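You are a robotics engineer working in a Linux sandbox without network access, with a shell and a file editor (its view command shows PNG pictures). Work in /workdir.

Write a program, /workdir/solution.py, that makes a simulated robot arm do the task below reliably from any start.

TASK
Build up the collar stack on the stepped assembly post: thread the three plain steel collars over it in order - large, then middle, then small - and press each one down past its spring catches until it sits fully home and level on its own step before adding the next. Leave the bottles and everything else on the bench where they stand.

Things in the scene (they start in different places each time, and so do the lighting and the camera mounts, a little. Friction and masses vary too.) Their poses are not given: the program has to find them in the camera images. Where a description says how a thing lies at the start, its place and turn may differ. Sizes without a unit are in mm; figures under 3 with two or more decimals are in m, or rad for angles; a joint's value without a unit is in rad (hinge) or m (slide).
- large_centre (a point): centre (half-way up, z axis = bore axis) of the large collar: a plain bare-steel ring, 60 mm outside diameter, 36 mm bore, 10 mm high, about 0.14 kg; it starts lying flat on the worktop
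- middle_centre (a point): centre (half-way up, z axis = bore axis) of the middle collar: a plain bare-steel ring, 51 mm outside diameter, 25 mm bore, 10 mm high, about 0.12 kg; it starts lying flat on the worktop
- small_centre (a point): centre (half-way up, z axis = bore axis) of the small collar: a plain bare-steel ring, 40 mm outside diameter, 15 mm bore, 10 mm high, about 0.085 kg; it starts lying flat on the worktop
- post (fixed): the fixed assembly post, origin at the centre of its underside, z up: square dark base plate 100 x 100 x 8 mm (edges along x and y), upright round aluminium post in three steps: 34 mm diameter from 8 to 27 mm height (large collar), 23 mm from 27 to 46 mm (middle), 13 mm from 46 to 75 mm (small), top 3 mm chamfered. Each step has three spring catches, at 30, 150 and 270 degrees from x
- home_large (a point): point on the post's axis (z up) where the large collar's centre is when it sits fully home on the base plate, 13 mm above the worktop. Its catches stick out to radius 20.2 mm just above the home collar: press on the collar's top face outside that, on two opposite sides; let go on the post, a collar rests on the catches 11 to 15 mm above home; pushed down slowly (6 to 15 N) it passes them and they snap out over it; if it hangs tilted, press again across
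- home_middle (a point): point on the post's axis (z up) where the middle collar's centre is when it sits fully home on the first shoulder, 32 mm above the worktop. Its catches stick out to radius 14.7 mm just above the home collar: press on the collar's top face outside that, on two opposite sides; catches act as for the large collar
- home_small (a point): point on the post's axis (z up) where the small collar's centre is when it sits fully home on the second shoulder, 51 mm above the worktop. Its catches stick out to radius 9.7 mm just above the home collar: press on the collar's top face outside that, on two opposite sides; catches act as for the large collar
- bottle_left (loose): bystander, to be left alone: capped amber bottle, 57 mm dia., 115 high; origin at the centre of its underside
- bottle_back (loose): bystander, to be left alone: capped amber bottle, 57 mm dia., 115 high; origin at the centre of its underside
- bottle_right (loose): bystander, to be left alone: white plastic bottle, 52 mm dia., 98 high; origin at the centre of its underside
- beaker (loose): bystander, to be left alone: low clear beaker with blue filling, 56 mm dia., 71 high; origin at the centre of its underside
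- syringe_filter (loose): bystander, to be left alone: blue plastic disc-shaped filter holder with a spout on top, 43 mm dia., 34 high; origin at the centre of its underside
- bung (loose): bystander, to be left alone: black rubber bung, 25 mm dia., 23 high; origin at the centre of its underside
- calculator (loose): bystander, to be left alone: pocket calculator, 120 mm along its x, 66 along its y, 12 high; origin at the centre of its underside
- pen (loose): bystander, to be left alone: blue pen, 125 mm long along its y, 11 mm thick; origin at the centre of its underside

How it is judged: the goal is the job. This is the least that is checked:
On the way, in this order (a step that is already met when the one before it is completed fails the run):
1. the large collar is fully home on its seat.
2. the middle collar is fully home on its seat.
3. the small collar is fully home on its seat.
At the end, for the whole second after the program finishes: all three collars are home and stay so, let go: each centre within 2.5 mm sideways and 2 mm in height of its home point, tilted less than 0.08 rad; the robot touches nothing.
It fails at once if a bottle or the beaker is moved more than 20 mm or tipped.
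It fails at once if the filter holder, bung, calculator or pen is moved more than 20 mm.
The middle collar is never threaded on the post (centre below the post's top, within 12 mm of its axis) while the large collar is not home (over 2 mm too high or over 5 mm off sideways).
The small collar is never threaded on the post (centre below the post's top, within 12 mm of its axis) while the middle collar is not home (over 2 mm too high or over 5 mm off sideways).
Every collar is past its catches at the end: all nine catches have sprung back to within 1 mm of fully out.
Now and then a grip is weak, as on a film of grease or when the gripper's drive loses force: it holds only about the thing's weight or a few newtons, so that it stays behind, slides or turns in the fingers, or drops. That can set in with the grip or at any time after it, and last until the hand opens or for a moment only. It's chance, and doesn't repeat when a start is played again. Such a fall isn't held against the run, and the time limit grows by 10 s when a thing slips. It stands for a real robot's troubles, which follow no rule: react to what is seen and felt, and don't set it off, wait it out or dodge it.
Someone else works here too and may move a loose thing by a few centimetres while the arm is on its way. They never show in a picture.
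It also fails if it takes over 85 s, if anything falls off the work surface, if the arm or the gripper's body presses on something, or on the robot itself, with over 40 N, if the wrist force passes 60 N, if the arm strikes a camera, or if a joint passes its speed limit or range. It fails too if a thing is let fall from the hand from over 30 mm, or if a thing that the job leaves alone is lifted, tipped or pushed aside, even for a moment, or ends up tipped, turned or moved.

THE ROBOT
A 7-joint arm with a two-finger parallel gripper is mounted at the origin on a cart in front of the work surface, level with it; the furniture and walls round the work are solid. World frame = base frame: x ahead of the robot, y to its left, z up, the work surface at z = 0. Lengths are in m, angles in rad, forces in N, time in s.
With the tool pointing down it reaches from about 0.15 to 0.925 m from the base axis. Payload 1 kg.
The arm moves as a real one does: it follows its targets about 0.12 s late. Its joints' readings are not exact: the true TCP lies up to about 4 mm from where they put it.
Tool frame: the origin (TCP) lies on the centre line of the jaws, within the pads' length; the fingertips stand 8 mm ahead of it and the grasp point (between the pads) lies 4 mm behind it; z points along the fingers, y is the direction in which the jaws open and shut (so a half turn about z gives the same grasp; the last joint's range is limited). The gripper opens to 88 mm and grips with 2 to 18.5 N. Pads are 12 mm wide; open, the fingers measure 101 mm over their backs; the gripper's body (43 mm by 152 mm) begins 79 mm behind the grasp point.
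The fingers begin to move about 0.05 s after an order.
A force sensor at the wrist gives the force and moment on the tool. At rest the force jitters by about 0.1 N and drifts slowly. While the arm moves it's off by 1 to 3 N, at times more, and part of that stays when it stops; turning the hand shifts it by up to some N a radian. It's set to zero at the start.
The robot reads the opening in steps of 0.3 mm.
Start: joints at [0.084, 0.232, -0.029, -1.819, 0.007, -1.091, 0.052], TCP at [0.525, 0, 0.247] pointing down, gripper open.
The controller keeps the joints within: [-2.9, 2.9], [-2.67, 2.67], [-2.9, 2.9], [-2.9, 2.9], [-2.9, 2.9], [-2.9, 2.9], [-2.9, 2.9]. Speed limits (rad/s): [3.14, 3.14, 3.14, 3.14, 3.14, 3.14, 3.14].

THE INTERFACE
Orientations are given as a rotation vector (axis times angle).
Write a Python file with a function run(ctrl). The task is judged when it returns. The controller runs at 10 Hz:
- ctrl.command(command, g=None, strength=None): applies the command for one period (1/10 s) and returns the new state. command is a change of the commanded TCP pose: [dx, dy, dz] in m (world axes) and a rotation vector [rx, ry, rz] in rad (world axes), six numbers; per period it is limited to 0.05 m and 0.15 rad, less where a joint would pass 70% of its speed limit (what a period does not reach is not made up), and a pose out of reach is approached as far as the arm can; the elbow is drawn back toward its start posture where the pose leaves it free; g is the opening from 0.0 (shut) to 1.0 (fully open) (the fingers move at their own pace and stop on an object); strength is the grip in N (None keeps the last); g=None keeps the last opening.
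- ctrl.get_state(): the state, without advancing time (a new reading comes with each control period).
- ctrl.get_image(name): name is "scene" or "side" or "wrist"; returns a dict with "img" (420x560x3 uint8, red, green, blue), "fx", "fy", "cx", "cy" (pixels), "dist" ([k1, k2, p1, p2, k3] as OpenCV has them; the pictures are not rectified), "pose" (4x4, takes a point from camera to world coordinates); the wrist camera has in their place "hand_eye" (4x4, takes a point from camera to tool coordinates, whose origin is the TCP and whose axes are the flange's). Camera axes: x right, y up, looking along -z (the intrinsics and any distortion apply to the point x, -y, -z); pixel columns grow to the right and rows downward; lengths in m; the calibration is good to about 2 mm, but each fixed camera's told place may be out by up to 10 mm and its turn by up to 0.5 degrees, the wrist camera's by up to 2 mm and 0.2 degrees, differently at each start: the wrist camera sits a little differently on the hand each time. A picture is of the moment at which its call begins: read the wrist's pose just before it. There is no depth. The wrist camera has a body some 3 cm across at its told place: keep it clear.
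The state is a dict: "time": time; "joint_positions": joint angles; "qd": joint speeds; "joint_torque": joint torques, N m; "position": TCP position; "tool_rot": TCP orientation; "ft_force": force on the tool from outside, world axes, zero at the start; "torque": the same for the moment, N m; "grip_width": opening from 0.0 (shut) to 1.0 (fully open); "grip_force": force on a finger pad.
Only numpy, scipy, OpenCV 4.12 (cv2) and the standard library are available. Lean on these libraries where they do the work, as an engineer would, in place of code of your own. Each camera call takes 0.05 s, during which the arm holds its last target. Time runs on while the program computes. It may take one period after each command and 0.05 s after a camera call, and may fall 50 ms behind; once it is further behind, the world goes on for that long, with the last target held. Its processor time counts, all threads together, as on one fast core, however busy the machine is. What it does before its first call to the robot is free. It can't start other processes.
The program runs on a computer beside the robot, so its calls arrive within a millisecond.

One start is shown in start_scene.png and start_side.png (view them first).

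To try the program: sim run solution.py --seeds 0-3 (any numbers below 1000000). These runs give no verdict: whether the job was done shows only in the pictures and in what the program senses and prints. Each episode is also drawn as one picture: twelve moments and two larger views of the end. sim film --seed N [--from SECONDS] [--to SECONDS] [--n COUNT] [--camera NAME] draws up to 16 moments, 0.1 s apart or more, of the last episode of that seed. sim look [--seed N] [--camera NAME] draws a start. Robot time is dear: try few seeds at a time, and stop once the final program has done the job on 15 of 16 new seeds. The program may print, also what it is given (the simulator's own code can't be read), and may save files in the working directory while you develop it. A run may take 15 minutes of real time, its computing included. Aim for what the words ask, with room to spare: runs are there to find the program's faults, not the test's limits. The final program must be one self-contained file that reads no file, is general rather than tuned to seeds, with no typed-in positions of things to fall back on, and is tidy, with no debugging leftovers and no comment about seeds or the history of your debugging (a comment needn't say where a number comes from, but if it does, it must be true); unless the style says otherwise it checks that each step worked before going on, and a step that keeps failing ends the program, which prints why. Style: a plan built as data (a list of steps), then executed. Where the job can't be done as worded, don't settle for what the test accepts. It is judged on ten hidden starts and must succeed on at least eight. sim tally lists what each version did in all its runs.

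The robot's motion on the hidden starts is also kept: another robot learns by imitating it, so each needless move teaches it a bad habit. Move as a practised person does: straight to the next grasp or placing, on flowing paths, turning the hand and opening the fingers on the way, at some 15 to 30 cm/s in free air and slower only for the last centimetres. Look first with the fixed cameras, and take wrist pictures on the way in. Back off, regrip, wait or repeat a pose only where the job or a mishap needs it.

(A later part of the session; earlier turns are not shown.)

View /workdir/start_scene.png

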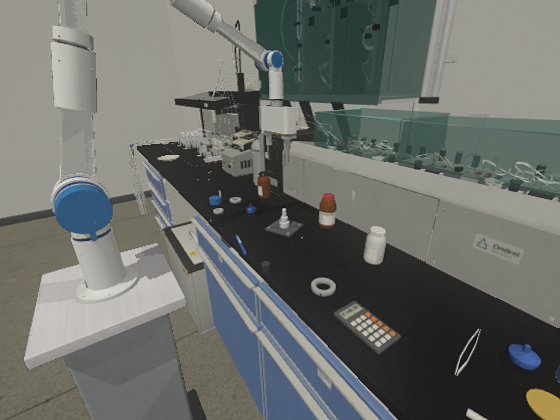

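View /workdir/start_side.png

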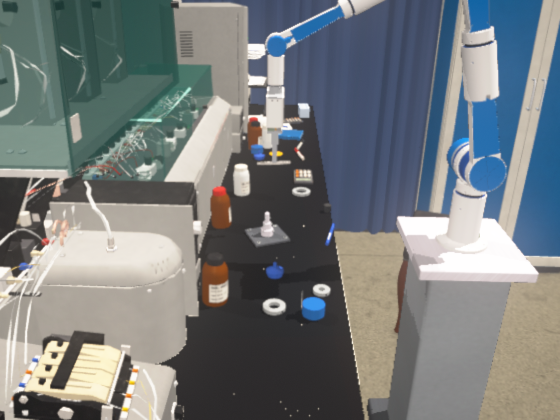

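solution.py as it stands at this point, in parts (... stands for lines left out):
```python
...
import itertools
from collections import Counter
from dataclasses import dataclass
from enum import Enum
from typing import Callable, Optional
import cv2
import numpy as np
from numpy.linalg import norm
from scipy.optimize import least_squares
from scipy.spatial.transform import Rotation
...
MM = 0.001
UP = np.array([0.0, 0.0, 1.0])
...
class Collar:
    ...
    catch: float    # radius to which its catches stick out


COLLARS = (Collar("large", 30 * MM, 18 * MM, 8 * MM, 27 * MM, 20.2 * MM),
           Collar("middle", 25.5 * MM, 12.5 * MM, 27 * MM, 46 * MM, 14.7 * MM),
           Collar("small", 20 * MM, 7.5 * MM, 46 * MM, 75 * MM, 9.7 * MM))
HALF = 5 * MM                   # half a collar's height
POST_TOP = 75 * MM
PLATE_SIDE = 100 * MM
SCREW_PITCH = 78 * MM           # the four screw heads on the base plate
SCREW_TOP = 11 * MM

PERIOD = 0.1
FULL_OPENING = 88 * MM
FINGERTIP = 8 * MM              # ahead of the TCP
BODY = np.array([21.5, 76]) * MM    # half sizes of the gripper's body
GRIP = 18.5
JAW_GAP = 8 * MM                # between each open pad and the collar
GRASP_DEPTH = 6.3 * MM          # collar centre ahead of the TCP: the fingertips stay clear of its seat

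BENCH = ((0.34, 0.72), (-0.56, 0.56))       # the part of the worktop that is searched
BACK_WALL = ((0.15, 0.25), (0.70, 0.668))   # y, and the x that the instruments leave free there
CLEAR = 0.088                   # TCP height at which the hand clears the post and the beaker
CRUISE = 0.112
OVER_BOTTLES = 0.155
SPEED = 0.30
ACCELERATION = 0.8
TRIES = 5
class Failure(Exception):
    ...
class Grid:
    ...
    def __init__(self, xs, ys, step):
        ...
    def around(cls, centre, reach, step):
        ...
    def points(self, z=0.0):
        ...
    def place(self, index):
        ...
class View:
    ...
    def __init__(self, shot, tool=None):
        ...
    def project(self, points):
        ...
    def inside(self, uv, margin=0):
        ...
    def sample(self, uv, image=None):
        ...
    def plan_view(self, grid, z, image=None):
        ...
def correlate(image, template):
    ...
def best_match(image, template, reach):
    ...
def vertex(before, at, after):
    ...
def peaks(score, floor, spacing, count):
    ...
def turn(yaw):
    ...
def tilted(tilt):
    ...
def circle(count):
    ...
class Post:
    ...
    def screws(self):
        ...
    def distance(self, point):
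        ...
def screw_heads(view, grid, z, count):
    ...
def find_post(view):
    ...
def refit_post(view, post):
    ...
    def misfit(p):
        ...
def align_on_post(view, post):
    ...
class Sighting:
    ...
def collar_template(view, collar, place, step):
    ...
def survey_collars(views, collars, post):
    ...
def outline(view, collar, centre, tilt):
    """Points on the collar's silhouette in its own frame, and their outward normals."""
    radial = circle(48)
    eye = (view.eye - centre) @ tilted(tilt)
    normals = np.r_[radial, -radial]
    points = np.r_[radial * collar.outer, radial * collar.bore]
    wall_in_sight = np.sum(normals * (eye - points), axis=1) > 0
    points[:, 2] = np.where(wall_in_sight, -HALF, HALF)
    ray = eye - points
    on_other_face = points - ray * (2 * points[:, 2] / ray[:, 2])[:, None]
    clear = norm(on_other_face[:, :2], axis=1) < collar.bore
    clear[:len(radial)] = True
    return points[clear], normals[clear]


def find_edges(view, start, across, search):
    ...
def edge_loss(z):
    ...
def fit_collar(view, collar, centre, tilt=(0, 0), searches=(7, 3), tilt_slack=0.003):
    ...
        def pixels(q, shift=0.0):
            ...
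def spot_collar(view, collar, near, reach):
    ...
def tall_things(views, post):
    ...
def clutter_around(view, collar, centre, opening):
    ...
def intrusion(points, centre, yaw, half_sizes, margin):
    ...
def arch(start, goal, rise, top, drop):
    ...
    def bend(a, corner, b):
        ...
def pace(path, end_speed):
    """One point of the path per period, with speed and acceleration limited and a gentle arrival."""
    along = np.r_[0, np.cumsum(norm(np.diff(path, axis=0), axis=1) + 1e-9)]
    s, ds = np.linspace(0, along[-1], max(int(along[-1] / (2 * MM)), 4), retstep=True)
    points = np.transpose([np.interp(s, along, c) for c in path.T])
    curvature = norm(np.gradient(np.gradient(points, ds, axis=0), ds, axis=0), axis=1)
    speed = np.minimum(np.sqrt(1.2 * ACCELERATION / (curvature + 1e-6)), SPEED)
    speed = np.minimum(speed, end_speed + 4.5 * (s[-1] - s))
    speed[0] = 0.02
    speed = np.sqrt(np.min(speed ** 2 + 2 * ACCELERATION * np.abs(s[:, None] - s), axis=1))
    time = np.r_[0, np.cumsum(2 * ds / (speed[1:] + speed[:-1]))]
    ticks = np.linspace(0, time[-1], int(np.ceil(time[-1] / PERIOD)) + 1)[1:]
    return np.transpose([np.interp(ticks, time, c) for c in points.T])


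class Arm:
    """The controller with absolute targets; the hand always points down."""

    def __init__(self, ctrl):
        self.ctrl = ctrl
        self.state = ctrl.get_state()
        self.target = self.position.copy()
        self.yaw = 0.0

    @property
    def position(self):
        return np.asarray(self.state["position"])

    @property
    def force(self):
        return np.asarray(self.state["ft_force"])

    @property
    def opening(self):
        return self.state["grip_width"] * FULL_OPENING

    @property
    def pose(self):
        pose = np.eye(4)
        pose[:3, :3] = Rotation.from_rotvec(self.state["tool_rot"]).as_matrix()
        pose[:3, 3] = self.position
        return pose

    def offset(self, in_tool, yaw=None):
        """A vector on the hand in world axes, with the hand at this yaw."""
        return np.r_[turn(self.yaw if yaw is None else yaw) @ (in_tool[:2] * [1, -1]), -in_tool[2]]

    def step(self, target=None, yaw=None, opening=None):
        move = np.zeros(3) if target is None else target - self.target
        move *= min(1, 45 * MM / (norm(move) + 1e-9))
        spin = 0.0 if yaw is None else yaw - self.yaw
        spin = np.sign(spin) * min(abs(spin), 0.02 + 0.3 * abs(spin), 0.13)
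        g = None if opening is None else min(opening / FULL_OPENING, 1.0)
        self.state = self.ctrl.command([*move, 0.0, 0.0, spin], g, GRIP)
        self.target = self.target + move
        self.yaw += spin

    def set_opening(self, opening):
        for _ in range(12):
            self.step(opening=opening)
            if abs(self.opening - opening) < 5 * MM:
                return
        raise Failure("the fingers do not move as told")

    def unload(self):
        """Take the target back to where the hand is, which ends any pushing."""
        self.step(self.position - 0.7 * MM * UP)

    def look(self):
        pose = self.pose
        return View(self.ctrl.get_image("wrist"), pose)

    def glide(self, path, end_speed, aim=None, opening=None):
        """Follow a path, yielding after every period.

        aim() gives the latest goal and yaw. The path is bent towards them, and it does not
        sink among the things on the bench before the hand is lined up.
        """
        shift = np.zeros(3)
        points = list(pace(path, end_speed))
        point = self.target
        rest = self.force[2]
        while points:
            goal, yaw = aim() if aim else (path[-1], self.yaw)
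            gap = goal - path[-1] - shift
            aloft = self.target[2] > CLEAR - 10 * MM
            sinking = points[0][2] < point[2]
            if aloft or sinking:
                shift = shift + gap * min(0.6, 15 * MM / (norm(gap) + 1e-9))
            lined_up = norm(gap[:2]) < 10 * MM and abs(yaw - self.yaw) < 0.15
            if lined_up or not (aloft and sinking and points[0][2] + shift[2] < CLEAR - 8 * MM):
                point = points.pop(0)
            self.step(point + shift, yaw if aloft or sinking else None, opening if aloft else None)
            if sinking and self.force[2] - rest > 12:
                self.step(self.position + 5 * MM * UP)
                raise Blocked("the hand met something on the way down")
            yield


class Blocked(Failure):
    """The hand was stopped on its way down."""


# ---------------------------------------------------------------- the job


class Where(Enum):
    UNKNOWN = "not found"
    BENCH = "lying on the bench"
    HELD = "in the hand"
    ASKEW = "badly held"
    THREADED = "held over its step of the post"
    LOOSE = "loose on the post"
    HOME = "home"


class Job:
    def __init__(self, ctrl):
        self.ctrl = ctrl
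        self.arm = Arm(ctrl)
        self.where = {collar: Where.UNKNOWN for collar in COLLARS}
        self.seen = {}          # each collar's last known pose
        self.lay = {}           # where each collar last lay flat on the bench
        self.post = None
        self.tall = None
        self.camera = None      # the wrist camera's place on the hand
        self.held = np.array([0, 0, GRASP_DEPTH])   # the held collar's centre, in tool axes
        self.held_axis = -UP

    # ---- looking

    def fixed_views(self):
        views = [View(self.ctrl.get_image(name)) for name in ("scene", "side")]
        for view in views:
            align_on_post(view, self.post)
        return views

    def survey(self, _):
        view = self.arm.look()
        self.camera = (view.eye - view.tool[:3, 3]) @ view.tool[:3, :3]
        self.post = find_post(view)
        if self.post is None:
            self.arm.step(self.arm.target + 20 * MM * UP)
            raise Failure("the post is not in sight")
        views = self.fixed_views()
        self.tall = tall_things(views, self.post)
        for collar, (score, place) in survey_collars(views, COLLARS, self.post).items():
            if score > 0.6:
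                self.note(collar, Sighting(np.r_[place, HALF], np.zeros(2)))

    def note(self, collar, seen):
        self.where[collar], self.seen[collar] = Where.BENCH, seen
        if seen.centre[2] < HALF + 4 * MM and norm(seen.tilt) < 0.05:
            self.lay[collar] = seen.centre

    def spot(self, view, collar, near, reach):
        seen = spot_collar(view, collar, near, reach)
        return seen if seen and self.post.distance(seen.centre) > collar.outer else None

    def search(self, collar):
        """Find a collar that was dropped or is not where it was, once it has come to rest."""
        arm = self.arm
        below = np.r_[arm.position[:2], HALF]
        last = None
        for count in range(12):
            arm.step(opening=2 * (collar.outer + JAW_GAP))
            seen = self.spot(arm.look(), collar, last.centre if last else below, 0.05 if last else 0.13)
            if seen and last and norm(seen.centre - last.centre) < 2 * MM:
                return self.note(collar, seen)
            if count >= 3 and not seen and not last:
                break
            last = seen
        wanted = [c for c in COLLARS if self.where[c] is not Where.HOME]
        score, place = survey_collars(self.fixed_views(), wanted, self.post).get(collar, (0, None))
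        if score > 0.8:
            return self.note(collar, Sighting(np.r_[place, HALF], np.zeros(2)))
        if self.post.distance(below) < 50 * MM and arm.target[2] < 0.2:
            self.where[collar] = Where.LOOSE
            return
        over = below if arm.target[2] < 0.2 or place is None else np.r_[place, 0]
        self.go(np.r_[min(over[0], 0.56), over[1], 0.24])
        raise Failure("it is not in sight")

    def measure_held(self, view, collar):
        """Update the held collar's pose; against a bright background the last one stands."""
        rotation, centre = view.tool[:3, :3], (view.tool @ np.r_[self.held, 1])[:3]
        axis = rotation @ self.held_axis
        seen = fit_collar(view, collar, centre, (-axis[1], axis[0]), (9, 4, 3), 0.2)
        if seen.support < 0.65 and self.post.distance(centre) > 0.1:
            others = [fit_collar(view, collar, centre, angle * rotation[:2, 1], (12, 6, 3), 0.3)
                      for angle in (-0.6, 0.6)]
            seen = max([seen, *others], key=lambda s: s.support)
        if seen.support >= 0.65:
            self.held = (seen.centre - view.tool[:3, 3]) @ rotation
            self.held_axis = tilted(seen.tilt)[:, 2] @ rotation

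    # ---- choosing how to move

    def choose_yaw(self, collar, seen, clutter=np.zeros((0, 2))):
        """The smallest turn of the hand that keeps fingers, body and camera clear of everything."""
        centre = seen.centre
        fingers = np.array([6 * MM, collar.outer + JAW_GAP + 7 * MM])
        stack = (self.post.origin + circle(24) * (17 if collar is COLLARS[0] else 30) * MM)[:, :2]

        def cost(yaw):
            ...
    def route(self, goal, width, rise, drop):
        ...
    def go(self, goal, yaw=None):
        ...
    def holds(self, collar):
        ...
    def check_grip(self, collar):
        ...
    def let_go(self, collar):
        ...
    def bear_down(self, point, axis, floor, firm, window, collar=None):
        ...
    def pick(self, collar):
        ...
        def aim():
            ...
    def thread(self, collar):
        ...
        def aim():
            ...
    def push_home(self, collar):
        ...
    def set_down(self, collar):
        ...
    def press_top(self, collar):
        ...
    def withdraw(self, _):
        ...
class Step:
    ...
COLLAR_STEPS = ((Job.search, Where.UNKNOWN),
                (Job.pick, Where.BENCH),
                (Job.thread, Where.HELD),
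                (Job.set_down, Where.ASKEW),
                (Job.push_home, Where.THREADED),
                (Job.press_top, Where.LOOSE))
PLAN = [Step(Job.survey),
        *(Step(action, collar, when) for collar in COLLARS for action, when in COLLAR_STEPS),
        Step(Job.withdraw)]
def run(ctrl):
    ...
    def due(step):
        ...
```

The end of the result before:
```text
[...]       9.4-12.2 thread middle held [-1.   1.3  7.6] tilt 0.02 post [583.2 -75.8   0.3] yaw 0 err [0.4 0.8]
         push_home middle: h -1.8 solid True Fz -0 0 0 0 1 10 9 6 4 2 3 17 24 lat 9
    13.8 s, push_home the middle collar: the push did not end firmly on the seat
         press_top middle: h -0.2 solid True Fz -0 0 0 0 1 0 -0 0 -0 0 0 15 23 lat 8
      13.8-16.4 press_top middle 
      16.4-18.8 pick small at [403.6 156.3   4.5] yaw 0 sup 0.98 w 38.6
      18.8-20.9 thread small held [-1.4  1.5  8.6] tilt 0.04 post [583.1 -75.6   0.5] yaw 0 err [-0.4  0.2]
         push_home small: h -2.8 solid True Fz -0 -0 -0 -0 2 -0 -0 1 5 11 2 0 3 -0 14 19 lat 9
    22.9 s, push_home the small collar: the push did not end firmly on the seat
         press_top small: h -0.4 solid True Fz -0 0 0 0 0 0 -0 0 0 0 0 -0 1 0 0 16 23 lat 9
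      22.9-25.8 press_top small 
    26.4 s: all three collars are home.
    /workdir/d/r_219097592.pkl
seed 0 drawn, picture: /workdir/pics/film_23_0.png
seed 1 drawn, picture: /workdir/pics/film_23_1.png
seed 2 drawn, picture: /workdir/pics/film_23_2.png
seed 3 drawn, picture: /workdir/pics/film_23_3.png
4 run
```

```bash
cd /workdir; cat > t7.py <<'E'
from solution import *
import pickle,sys
np.set_printoptions(precision=1,suppress=True,linewidth=200)
def tool(s):
    T=np.eye(4);T[:3,:3]=Rotation.from_rotvec(s['tool_rot']).as_matrix();T[:3,3]=s['position'];return T
T=[]
for f in sys.argv[1:]:
  D=pickle.load(open(f,'rb'))
  for C in COLLARS:
    held=np.array([0,.001,.0063]);row=[]
    for n,st,s,im in D['I']:
        if st=='pick '+C.name:
            v=View(im,tool(s));r=spot_collar(v,C,np.r_[s['position'][:2],HALF],.13)
            if r:print('   pick',r.centre*1e3,'%.2f'%r.support,s['position']*1e3)
        if st=='thread '+C.name:
            v=View(im,tool(s));c=(v.tool@np.r_[held,1])[:3]
            r=fit_collar(v,C,c,(0,0),(9,4,3),.2);q=fit_collar(v,C,c,(0,0),(9,4,3))
            h=lambda r:(r.centre-v.tool[:3,3])@v.tool[:3,:3]*1e3
            print(C.name,h(r),r.tilt*57,'%.2f'%r.support,'|',h(q),'%.2f'%q.support,s['position']*1e3)
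            I=cv2.resize(im['img'][205:365,250:410,::-1],None,fx=2,fy=2,interpolation=cv2.INTER_CUBIC)
            p,n=outline(v,C,r.centre,r.tilt)
            for u in v.project(r.centre+p@tilted(r.tilt).T):cv2.circle(I,tuple(((u-[250,205]+.5)*2).astype(int)),1,(0,0,255),-1)
            row.append(I)
    T.append(np.hstack((row+[row[0]*0]*8)[:7]))
cv2.imwrite('d/t.png',np.vstack(T))
E
python3 t7.py d/r_219103224.pkl d/r_219097592.pkl
```

View /workdir/d/t.png

```text
   pick [411.6 157.3   2.4] 0.92 [494.2  42.5 208.5]
   pick [427.8 147.5   2.4] 0.89 [465.5  83.5 174.2]
   pick [428.  146.5   2.9] 0.94 [446.  117.5 136.5]
   pick [428.  145.8   3.2] 0.97 [432.9 140.9  90.5]
   pick [428.1 145.3   3.2] 0.98 [427.9 148.2  46. ]
large [-0.1  1.6  6. ] [-0.2  0.5] 0.95 | [0.1 1.6 5.7] 0.95 [426.4 144.3  26.2]
large [-0.   1.6  5.9] [-0.1 -0.2] 0.91 | [-0.1  1.6  6. ] 0.92 [431.3 135.7  85.3]
large [0.1 1.6 5.8] [ 0.  -0.4] 0.91 | [-0.1  1.7  6.1] 0.92 [453.2  72.4 111.7]
large [-0.2  1.6  6.1] [-0.4 -0.3] 0.86 | [-0.2  1.6  6.2] 0.85 [480.1  -8.8 111.1]
large [0.3 1.5 5.4] [-0.3 -0.7] 0.78 | [0.1 1.5 5.7] 0.80 [495.6 -56.4  89.6]
large [0.3 1.5 5.3] [ 0.  -0.7] 0.63 | [0.1 1.6 5.7] 0.63 [495.8 -57.5  51.5]
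   pick [ 443.7 -261.7    4.5] 0.98 [ 477.7 -134.9  111.9]
   pick [ 444.3 -262.4    3.4] 0.99 [ 462.9 -193.   112. ]
   pick [ 445.  -261.9    3.1] 0.99 [ 450.5 -242.8   96.5]
   pick [ 445.5 -261.4    3.1] 1.00 [ 447.2 -262.3   63.8]
   pick [ 445.5 -261.4    3.4] 0.98 [ 446.4 -262.    30. ]
middle [-0.5  1.6  6.2] [0.1 0.2] 0.96 | [-0.4  1.5  6.1] 0.97 [ 443.6 -260.    25.4]
middle [-0.5  1.6  6.4] [0.  0.1] 0.96 | [-0.4  1.6  6.3] 0.96 [ 448.1 -251.4   84.4]
middle [-0.5  1.6  6.5] [-0.1  0.1] 0.96 | [-0.5  1.6  6.4] 0.96 [ 465.6 -188.9  112.4]
middle [-0.6  1.6  6.6] [-0.1  0.2] 0.93 | [-0.5  1.6  6.4] 0.94 [ 485.7 -106.5  111.9]
middle [-0.2  1.5  6.7] [-0.3  0.8] 0.45 | [0.  1.4 6. ] 0.43 [498.1 -59.1  92.3]
middle [-4.3  2.6  9.9] [ 1.3 -6. ] 0.36 | [-0.2  1.5  6.1] 0.39 [496.8 -57.3  65.2]
   pick [536.1 425.5   3.5] 0.92 [528.5 286.8 114.5]
   pick [534.7 425.1   3.2] 0.85 [532.9 348.  112.3]
   pick [533.6 423.8   3. ] 0.93 [535.2 401.8  97.4]
   pick [533.3 422.9   2.8] 0.95 [534.8 424.6  64.8]
   pick [533.5 422.5   3. ] 0.93 [534.1 423.6  30.1]
small [-0.8  1.6  6.6] [-0.1  0.7] 0.92 | [-0.5  1.5  6. ] 0.95 [531.9 420.9  25.4]
small [-0.6  1.5  6.1] [0.5 0.1] 0.95 | [-0.6  1.5  6.1] 0.94 [533.3 412.7  88.7]
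small [-0.7  1.5  6.3] [0.3 0.4] 0.94 | [-0.6  1.5  6.1] 0.94 [528.1 339.  112.5]
small [-0.7  1.5  6.3] [0.3 0.4] 0.93 | [-0.6  1.5  6.1] 0.94 [521.3 251.2 113.2]
small [-0.8  1.6  6.5] [0.3 0.6] 0.94 | [-0.5  1.5  6. ] 0.95 [514.6 163.3 113.5]
small [-0.7  1.5  6.3] [0.3 0.4] 0.94 | [-0.5  1.5  6. ] 0.94 [507.8  75.5 113.6]
small [-1.8  1.7  8.2] [-0.5  1.2] 0.69 | [-1.1  1.6  6.9] 0.69 [501.2 -10.3 112.1]
small [-0.6  1.5  7.1] [0.3 1.4] 0.48 | [-0.2  1.4  6. ] 0.48 [498.4 -54.4 103.2]
   pick [ 442.8 -276.1    3.5] 0.93 [ 489.7 -156.1  176.4]
   pick [ 443.6 -276.2    4. ] 0.93 [ 471.1 -198.1  152.1]
   pick [ 444.6 -276.     5.2] 0.96 [ 454.8 -237.7  124.4]
   pick [ 445.  -276.4    5.1] 0.98 [ 445.9 -271.7   85.7]
   pick [ 445.1 -276.5    5.2] 0.96 [ 444.8 -277.5   45.6]
large [-0.9  1.2  7.4] [0.3 1.3] 0.93 | [-0.4  1.   6.5] 0.91 [ 443.1 -275.1   27.5]
large [-0.8  1.2  7.4] [0.1 0.8] 0.92 | [-0.5  1.1  6.7] 0.92 [ 451.7 -266.6   86.5]
large [-0.8  1.2  7.4] [-0.   0.9] 0.95 | [-0.5  1.1  6.8] 0.93 [ 491.1 -209.8  113.6]
large [-0.8  1.2  7.5] [-0.   0.9] 0.93 | [-0.5  1.1  6.8] 0.92 [ 539.8 -138.6  115.1]
large [-0.7  1.1  7.3] [-0.   0.9] 0.68 | [-0.5  1.1  6.8] 0.67 [580.1 -82.7 102.7]
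large [-1.2  1.4  8.5] [1.3 1.4] 0.43 | [-0.8  1.1  7.3] 0.46 [584.6 -75.3  64.7]
   pick [501.6 326.5   5.4] 0.98 [529.1 192.2 114.4]
   pick [501.1 325.7   6.1] 1.00 [517.8 250.4 113.8]
   pick [500.  325.3   4.3] 0.99 [507.4 301.8 102. ]
   pick [499.9 324.9   4.9] 0.98 [502.7 326.1  69.8]
   pick [500.  324.7   4.8] 0.98 [500.9 325.8  33.1]
middle [-0.8  1.3  7.2] [-0.3  1.1] 0.98 | [-0.3  1.2  6.3] 0.96 [498.3 323.2  27.6]
middle [-0.7  1.3  7.1] [0.1 0.6] 0.97 | [-0.5  1.2  6.6] 0.98 [502.3 313.5  88.3]
middle [-0.8  1.4  7.3] [-0.2  0.9] 0.97 | [-0.4  1.2  6.6] 0.97 [519.4 241.4 113.7]
middle [-0.9  1.3  7.3] [-0.1  1.2] 0.97 | [-0.4  1.2  6.4] 0.96 [537.3 155.  114.6]
middle [-0.7  1.3  7.1] [0.1 1.2] 0.97 | [-0.3  1.1  6.2] 0.96 [554.1  68.7 115.4]
middle [-1.   1.3  7.6] [-0.1  1.3] 0.84 | [-0.4  1.1  6.5] 0.84 [572.1 -16.9 114.1]
middle [0.2 1.  6.5] [-0.6  3.4] 0.52 | [-0.1  1.   5.9] 0.51 [583.  -73.1  95.1]
middle [-0.6  1.2  7.9] [1.  2.4] 0.27 | [0.2 0.7 6.3] 0.26 [584.6 -73.8  68.3]
   pick [403.9 158.    4.4] 1.00 [470.2  76.4 114.6]
   pick [403.9 157.2   5.1] 0.92 [435.2 122.2 109.4]
   pick [403.6 156.6   4.3] 1.00 [412.  151.7  87.7]
   pick [403.7 156.3   4.5] 0.98 [406.3 158.8  49.9]
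small [-1.1  1.4  8. ] [-0.5  1.4] 0.93 | [-0.4  1.2  6.7] 0.98 [402.  155.3  27.4]
small [-1.2  1.5  8.3] [-0.4  1.6] 0.91 | [-0.4  1.3  6.8] 0.94 [410.1 148.2  85.5]
small [-1.2  1.5  8.2] [-0.2  1.4] 0.92 | [-0.5  1.3  7. ] 0.96 [453.6  95.6 115. ]
small [-1.   1.4  8. ] [-0.1  1.2] 0.92 | [-0.5  1.3  7. ] 0.99 [506.2  28.  116.3]
small [-1.3  1.5  8.5] [-0.3  1.8] 0.85 | [-0.5  1.3  7. ] 0.86 [557.1 -39.7 114.4]
small [-7.3  3.3 14.6] [  4.5 -10.1] 0.48 | [-2.6  1.8 10. ] 0.54 [582.4 -71.9 102.9]
```

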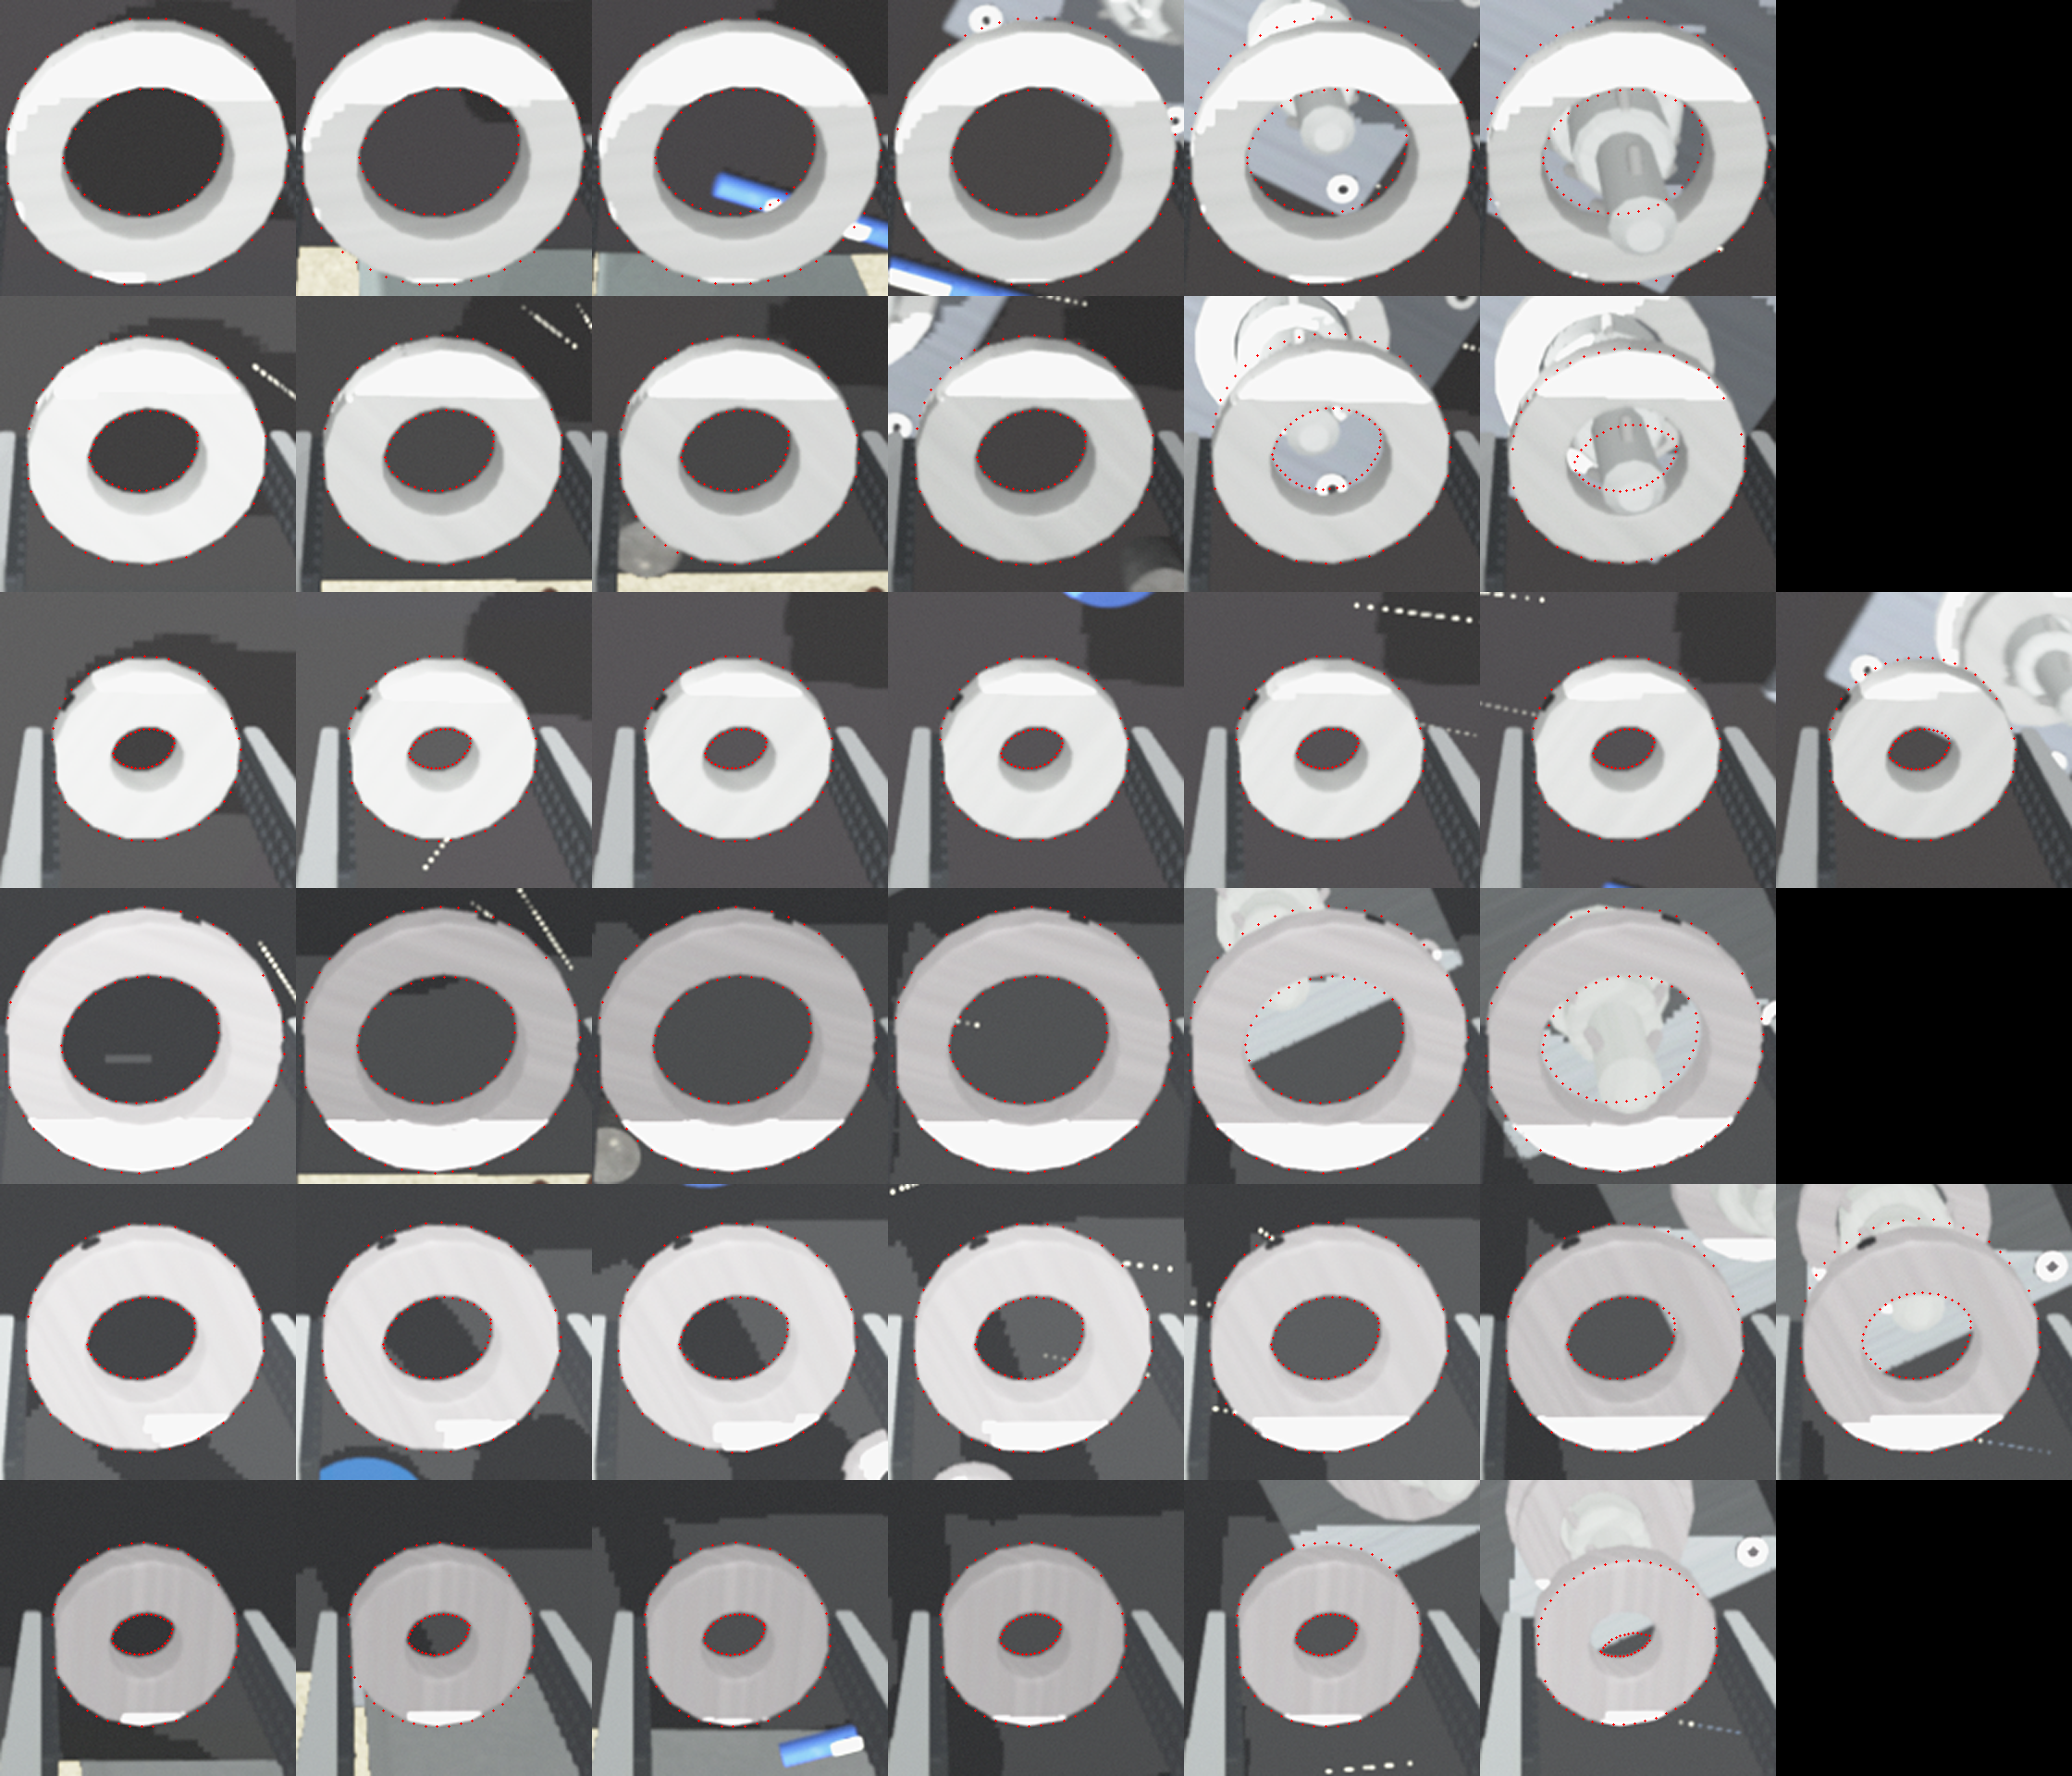

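```bash
cd /workdir; python3 - <<'E'
s=open('solution.py').read()
a=s.index('    def measure_held');b=s.index('    # ---- choosing how')
s=s[:a]+'''    def measure_held(self, view, collar):
        """Update the held collar's pose; against a bright background the last one stands."""
        rotation, centre = view.tool[:3, :3], (view.tool @ np.r_[self.held, 1])[:3]
        axis = rotation @ self.held_axis
        tilt = np.array([-axis[1], axis[0]])
        seen = fit_collar(view, collar, centre, tilt, (9, 4, 3))
        if seen.support < 0.85 and self.post.distance(centre) > 0.08:
            turned = max((fit_collar(view, collar, centre, tilt + angle * rotation[:2, 1], (12, 5, 3), 0.3)
                          for angle in (-0.6, 0, 0.6)), key=lambda s: s.support)
            if turned.support > seen.support + 0.1 and norm(turned.tilt - tilt) > 0.06:
                seen = turned
        shifted = norm(view.project(seen.centre) - view.project(centre)) > 2.5
        if seen.support >= (0.65 if shifted or norm(seen.tilt - tilt) > 0.06 else 0.82):
            self.held = (seen.centre - view.tool[:3, 3]) @ rotation
            self.held_axis = tilted(seen.tilt)[:, 2] @ rotation

'''+s[b:]
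s=s.replace("points = np.r_[radial * collar.outer, radial * collar.bore]","points = np.r_[radial * collar.outer, radial * collar.bore] * FACETS")
s=s.replace("POST_TOP = 75","FACETS = 0.993                  # the rims are faceted: their mean radius as a share of the nominal one\nPOST_TOP = 75")
s=s.replace("GRASP_DEPTH = 6.3","GRASP_DEPTH = 6.6")
open('solution.py','w').write(s)
t=open('tail.py').read()
t+='''
_lg=Job.let_go
def _lg2(job,c):
    _lg(job,c);s=_LOG['step'];_LOG['step']='after '+c.name;job.arm.look();_LOG['step']=s
Job.let_go=_lg2
'''
open('tail.py','w').write(t)
E
cat > f1.py <<'E'
def _fault(c,cmd,g,st):
    if _LOG['step'].startswith('push_home'): st=2.0
    return cmd,g,st
E
cat > f2.py <<'E'
_done=set()
def _fault(c,cmd,g,st):
    j=_LOG.get('job');n=_LOG['step']
    if n.startswith('thread') and n not in _done:
        d=j.post.distance(j.arm.position)
        if d<DIST[n.split()[1]]:
            _done.add(n);g=1.0;print('   inject drop at',j.arm.position*1e3,'d %.0f'%(d*1e3))
    return cmd,g,st
E
cat solution.py tail.py > dev.py; cat dev.py f1.py > devf1.py; (cat dev.py f2.py; echo "DIST=dict(large=.12,middle=.07,small=.16)") > devf2.py
sim run dev.py --seeds 4-7; sim run devf1.py --seeds 12-13; sim run devf2.py --seeds 8-9
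```

```text
seed 4: ran (22.32 s, 0.32 s of it while the program computed)
  peaks (forces smoothed over 0.04 s; joint_speed as a share of its limit): {'wrist_N': 35.53, 'joint_speed': 0.19}
  printed:
      0.0-3.2 pick large at [559.1 406.    3.9] yaw 0 sup 0.95 w 58.2
      3.2-6.0 thread large held [-0.4  1.   7.2] tilt 0.00 post [505.9  46.1  -2.1] yaw 0 err [0.5 0.2]
         push_home large: h -0.5 solid True Fz 0 1 1 0 10 11 8 8 7 7 13 25 35 lat 8
      7.6-10.5 pick middle at [ 498.  -329.2    3.7] yaw 0 sup 0.97 w 50.2
      10.5-13.1 thread middle held [-0.4  1.   7.1] tilt 0.00 post [505.8  46.3  -2.1] yaw 0 err [ 0.7 -0.1]
         push_home middle: h 0.1 solid True Fz 0 1 1 1 10 10 0 1 4 0 21 32 lat 8
      14.6-16.8 pick small at [442.2 212.2   3.1] yaw 0 sup 0.94 w 39.6
      16.8-18.5 thread small held [-0.4  1.1  7. ] tilt 0.00 post [505.8  46.4  -2. ] yaw 0 err [1.1 0.2]
         push_home small: h -0.1 solid True Fz -0 0 0 0 0 -0 -0 3 8 2 1 1 -1 15 28 lat 9
    21.0 s: all three collars are home.
    /workdir/d/r_219296177.pkl
seed 5: ran (20.92 s, 0.07 s of it while the program computed)
  peaks (forces smoothed over 0.04 s; joint_speed as a share of its limit): {'wrist_N': 23.98, 'joint_speed': 0.19}
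  printed:
      0.0-2.4 pick large at [436.6 207.2   4.6] yaw 0 sup 0.97 w 59.2
      2.4-4.7 thread large held [-0.2  1.4  6.9] tilt 0.00 post [563.7  -0.5  -1.2] yaw 0 err [0.7 0.1]
         push_home large: h 0.7 solid True Fz 0 0 0 2 11 7 7 11 4 2 4 19 lat 3
      6.2-8.8 pick middle at [521.8 295.5   5.3] yaw 0 sup 1.00 w 49.9
      8.8-11.1 thread middle held [-0.5  1.4  7.9] tilt 0.00 post [563.7  -0.5  -1.2] yaw 0 err [0.6 0.3]
         push_home middle: h 0.1 solid True Fz -1 -0 -0 -0 8 8 9 1 2 2 14 20 lat 4
      12.6-15.1 pick small at [ 450.8 -256.4    4.8] yaw 0 sup 1.00 w 38.6
      15.1-17.1 thread small held [-0.9  1.5  7.8] tilt 0.00 post [563.9  -0.6  -1. ] yaw 0 err [ 0.5 -1.4]
         push_home small: h -0.2 solid True Fz 0 1 -0 0 -0 -0 -0 2 8 0 -0 2 2 15 21 lat 5
    19.6 s: all three collars are home.
    /workdir/d/r_219289780.pkl
seed 6: ran (21.72 s, 0.17 s of it while the program computed)
  peaks (forces smoothed over 0.04 s; joint_speed as a share of its limit): {'wrist_N': 28.68, 'joint_speed': 0.2}
  printed:
      0.0-2.5 pick large at [449.7 203.    6.8] yaw 0 sup 0.98 w 57.5
      2.5-4.8 thread large held [-0.4  1.6  7.3] tilt 0.00 post [543.5 -40.1   1. ] yaw 0 err [0.5 0.2]
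         push_home large: h 0.2 solid True Fz -1 -0 -0 -0 9 10 9 2 3 0 18 26 lat 6
      6.3-8.7 pick middle at [ 475.1 -238.8    6.3] yaw 0 sup 0.96 w 50.2
      8.7-10.6 thread middle held [-0.5  1.7  7.2] tilt 0.00 post [543.5 -40.    1.1] yaw 0 err [ 0.8 -0.8]
         push_home middle: h -0.4 solid True Fz -0 -0 0 1 9 8 6 2 2 -0 16 27 lat 7
      12.1-15.2 pick small at [552.  420.9   6.3] yaw 0 sup 1.00 w 38.9
      15.2-17.9 thread small held [-0.3  1.8  7.3] tilt 0.00 post [543.5 -39.9   1.1] yaw 0 err [-0.1 -0.1]
         push_home small: h -0.5 solid True Fz 0 0 -0 -0 0 -0 0 2 8 2 1 2 2 10 22 lat 7
    20.4 s: all three collars are home.
    /workdir/d/r_219303033.pkl
seed 7: ran (21.42 s, 0.07 s of it while the program computed)
  peaks (forces smoothed over 0.04 s; joint_speed as a share of its limit): {'wrist_N': 30.46, 'joint_speed': 0.2}
  printed:
      0.0-2.6 pick large at [ 525.5 -284.     6. ] yaw 0 sup 0.99 w 58.2
      2.6-5.2 thread large held [-0.5  0.5  7.4] tilt 0.01 post [548.   49.   -0.2] yaw 0 err [0.8 0.2]
         push_home large: h -0.3 solid True Fz -0 -0 0 -0 9 9 9 7 6 6 3 18 29 lat 7
      6.8-9.3 pick middle at [401.7 236.9   5.8] yaw 0 sup 1.00 w 50.2
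      9.3-11.3 thread middle held [-0.4  0.5  7.3] tilt 0.00 post [548.   49.1  -0.1] yaw 0 err [0.1 0.4]
         push_home middle: h 0.2 solid True Fz 0 -0 0 0 9 7 3 2 2 2 17 28 lat 8
      12.9-15.5 pick small at [510.3 351.5   5.5] yaw 0 sup 0.94 w 38.6
      15.5-17.7 thread small held [-0.4  0.6  7.2] tilt 0.01 post [547.8  49.1  -0.2] yaw 0 err [-0.3 -0.1]
         push_home small: h 0.3 solid True Fz -0 -1 -0 0 -0 0 0 6 8 0 1 1 -0 16 24 lat 5
    20.1 s: all three collars are home.
    /workdir/d/r_219304357.pkl
seed 4 drawn, picture: /workdir/pics/film_27_4.png
seed 5 drawn, picture: /workdir/pics/film_27_5.png
seed 6 drawn, picture: /workdir/pics/film_27_6.png
seed 7 drawn, picture: /workdir/pics/film_27_7.png
4 run
seed 12: ran (30.3 s)
  peaks (forces smoothed over 0.04 s; joint_speed as a share of its limit): {'wrist_N': 26.77, 'joint_speed': 0.18}
  printed:
      0.0-2.9 pick large at [578.2 410.3   7.1] yaw 15 sup 0.96 w 57.5
      2.9-6.2 thread large held [-0.5  0.8  7.4] tilt 0.01 post [588.7  -2.9   0.9] yaw 15 err [ 0.7 -0. ]
         push_home large: h -3.8 solid False Fz -0 -0 -0 1 5 5 5 5 5 5 5 5 lat 3
    8.1 s, push_home the large collar: the push did not end firmly on the seat
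         press_top large: h -0.8 solid True Fz -0 0 0 -0 0 0 7 13 5 8 2 -0 10 17 26 lat 7
      8.1-10.8 press_top large 
      10.8-13.3 pick middle at [ 485.3 -287.5    6.7] yaw 15 sup 0.94 w 49.2
      13.3-15.7 thread middle held [-0.8  0.9  7.8] tilt 0.00 post [588.7  -2.8   1.1] yaw 15 err [ 1. -0.]
         push_home middle: h -4.2 solid False Fz -1 -1 -0 -0 4 4 4 4 4 4 4 4 lat 2
    17.1 s, push_home the middle collar: the push did not end firmly on the seat
         press_top middle: h -1.0 solid True Fz -0 -0 -0 0 -0 1 7 11 5 2 0 0 12 22 lat 6
      17.1-19.8 press_top middle 
      19.8-21.9 pick small at [488.9 129.8   6.5] yaw 15 sup 0.99 w 38.6
      21.9-23.4 thread small held [-0.5  0.9  7.7] tilt 0.00 post [588.5  -2.9   0.6] yaw 15 err [-0.6  0. ]
         push_home small: h -5.5 solid False Fz -0 -1 0 -0 -0 -0 0 3 5 4 4 5 5 4 4 4 lat 2
    25.4 s, push_home the small collar: the push did not end firmly on the seat
         press_top small: h -0.5 solid True Fz 0 0 0 1 0 0 0 -0 0 4 7 0 1 0 0 12 21 lat 6
      25.4-28.4 press_top small 
    29.0 s: all three collars are home.
    /workdir/d/r_219413432.pkl
seed 13: ran (14.82 s, 0.07 s of it while the program computed)
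  peaks (forces smoothed over 0.04 s; joint_speed as a share of its limit): {'wrist_N': 18.73, 'joint_speed': 0.54}; upsets: ['collar_large was moved 32 mm at 1.0 s']
  printed:
      0.0-2.8 pick large at [563.  310.9   6.4] yaw -50 sup 0.95 w 57.9
      2.8-5.4 thread large held [-0.1  2.1  7.3] tilt 0.01 post [501.3 -29.5   0.3] yaw -50 err [0.5 0.1]
         push_home large: h -4.4 solid False Fz 0 0 -0 0 5 5 5 6 5 5 5 19 lat 3
    7.9 s, push_home the large collar: the fingers do not move as told
         push_home large: h -4.4 solid False Fz 1 lat 0
    9.3 s, push_home the large collar: the fingers do not move as told
         push_home large: h -4.4 solid False Fz 0 lat 0
    10.7 s, push_home the large collar: the fingers do not move as told
         push_home large: h -4.4 solid False Fz 0 lat 0
    12.1 s, push_home the large collar: the fingers do not move as told
         push_home large: h -4.4 solid False Fz 0 lat 0
    13.5 s, push_home the large collar: the fingers do not move as told
    Stopping: the step 'push_home the large collar' keeps failing.
    /workdir/d/r_219371181.pkl
seed 12 drawn, picture: /workdir/pics/film_29_12.png
seed 13 drawn, picture: /workdir/pics/film_29_13.png
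2 run
seed 8: ran (31.32 s, 0.07 s of it while the program computed)
  peaks (forces smoothed over 0.04 s; joint_speed as a share of its limit): {'wrist_N': 34.77, 'joint_speed': 0.45}; upsets: ['collar_large was moved 16 mm at 0.9 s']
  printed:
      0.0-2.3 pick large at [423.6 142.6   5.6] yaw 0 sup 1.00 w 58.2
       inject drop at [440.   97.  109.2] d 103
      2.3-3.5 thread large held [-0.5  0.2 10.5] tilt 0.01 post [472.6  -2.7   0.1] yaw 0 err [-7.8 25.7]
    3.5 s, thread the large collar: it slipped out of the fingers
      3.5-3.8 search large 
      3.8-5.7 pick large at [447.1  63.8   9.7] yaw -65 sup 0.96 w 58.2
      5.7-7.3 thread large held [-0.2  0.5  6.7] tilt 0.15 post [473.9  -0.4  -0.6] yaw -65 err [ 0.8 -0.1]
         push_home large: h -1.4 solid True Fz 1 1 1 1 2 5 14 3 8 3 4 17 29 34 33 34 lat 8
      9.2-11.9 pick middle at [ 473.1 -299.7    5. ] yaw -65 sup 0.99 w 49.2
       inject drop at [474.8 -61.9 111.9] d 61
      11.9-13.8 thread middle held [-0.2  0.4  6.5] tilt 0.00 post [474.5   0.3   0.2] yaw -65 err [-0.  -4.3]
    13.8 s, thread the middle collar: it slipped out of the fingers
      13.8-14.5 search middle 
      14.5-16.4 pick middle at [ 447.6 -114.5    5.3] yaw -75 sup 0.98 w 50.2
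      16.4-18.1 thread middle held [0.1 0.4 6.7] tilt 0.00 post [474.1  -0.3  -0.4] yaw -75 err [0.6 0.2]
         push_home middle: h 0.8 solid True Fz 0 0 0 2 11 10 3 2 1 10 27 lat 5
      19.5-22.2 pick small at [530.1 320.    4.5] yaw -75 sup 0.95 w 38.6
       inject drop at [502.  154.9 112.7] d 158
      22.2-23.9 thread small held [0.1 0.5 6.2] tilt 0.00 post [474.1  -0.3  -0.4] yaw -75 err [13.2 73.3]
    23.9 s, thread the small collar: it slipped out of the fingers
      23.9-24.3 search small 
      24.3-26.0 pick small at [492.  139.4   4.6] yaw -75 sup 0.97 w 38.9
      26.0-27.6 thread small held [0.3 0.5 6.3] tilt 0.00 post [473.8  -0.5   0.3] yaw -75 err [ 0.1 -0.3]
         push_home small: h -0.4 solid True Fz 0 0 0 0 0 1 -0 4 9 -0 0 1 -1 21 30 lat 6
    30.0 s: all three collars are home.
    /workdir/d/r_219569759.pkl
seed 9: ran (31.24 s, 0.19 s of it while the program computed)
  peaks (forces smoothed over 0.04 s; joint_speed as a share of its limit): {'wrist_N': 27.6, 'joint_speed': 0.45}; upsets: ['collar_large was moved 22 mm at 1.4 s']
  printed:
      0.0-2.8 pick large at [515.1 300.1   5.2] yaw -5 sup 0.91 w 59.2
       inject drop at [556.1  99.  113.1] d 104
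      2.8-4.6 thread large held [-0.2  1.9  6.4] tilt 0.00 post [574.7  -3.1   0. ] yaw -5 err [-5.3 27. ]
    4.6 s, thread the large collar: it slipped out of the fingers
      4.6-5.0 search large 
      5.0-6.6 pick large at [553.6  79.    4.9] yaw -40 sup 0.90 w 59.5
      6.6-8.3 thread large held [-0.4  1.9  6.7] tilt 0.00 post [573.4  -2.2  -0.2] yaw -40 err [0.5 0.3]
         push_home large: h 0.2 solid True Fz -1 0 -0 1 8 9 5 11 5 1 14 25 lat 7
      9.8-12.4 pick middle at [434.2 231.2   4.7] yaw -40 sup 0.96 w 49.5
       inject drop at [545.4  48.1 112.2] d 58
      12.4-14.2 thread middle held [0.1 1.8 6.2] tilt 0.00 post [573.4  -2.2  -0.2] yaw -40 err [-2.5  1.9]
    14.2 s, thread the middle collar: it slipped out of the fingers
      14.2-14.8 search middle 
      14.8-16.5 pick middle at [530.4  72.1   4.8] yaw -40 sup 0.84 w 49.9
      16.5-18.1 thread middle held [-0.6  1.9  6.9] tilt 0.00 post [573.4  -2.1  -0.4] yaw -40 err [ 0.7 -0.2]
         push_home middle: h 0.1 solid True Fz 0 0 0 1 10 11 3 1 2 0 13 26 lat 9
      19.6-22.7 pick small at [ 430.  -215.2    4.3] yaw 20 sup 0.92 w 38.9
       inject drop at [ 499.6 -111.6  113.8] d 132
      22.7-24.2 thread small held [-0.2  2.   6.7] tilt 0.00 post [573.4  -2.1  -0.4] yaw 20 err [-28.8 -45.3]
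    24.2 s, thread the small collar: it slipped out of the fingers
      24.2-24.4 search small 
      24.4-25.9 pick small at [529.2 -79.9   9.4] yaw 35 sup 1.00 w 39.2
      25.9-27.2 thread small held [-0.8  1.8  7.3] tilt 0.21 post [575.6  -2.8  -0.2] yaw 35 err [1.  1.1]
         push_home small: h -0.1 solid True Fz 0 1 0 -0 1 -0 0 0 3 5 2 2 2 1 5 17 25 lat 9
    29.9 s: all three collars are home.
    /workdir/d/r_219592086.pkl
seed 8 drawn, picture: /workdir/pics/film_31_8.png
seed 9 drawn, picture: /workdir/pics/film_31_9.png
2 run
```

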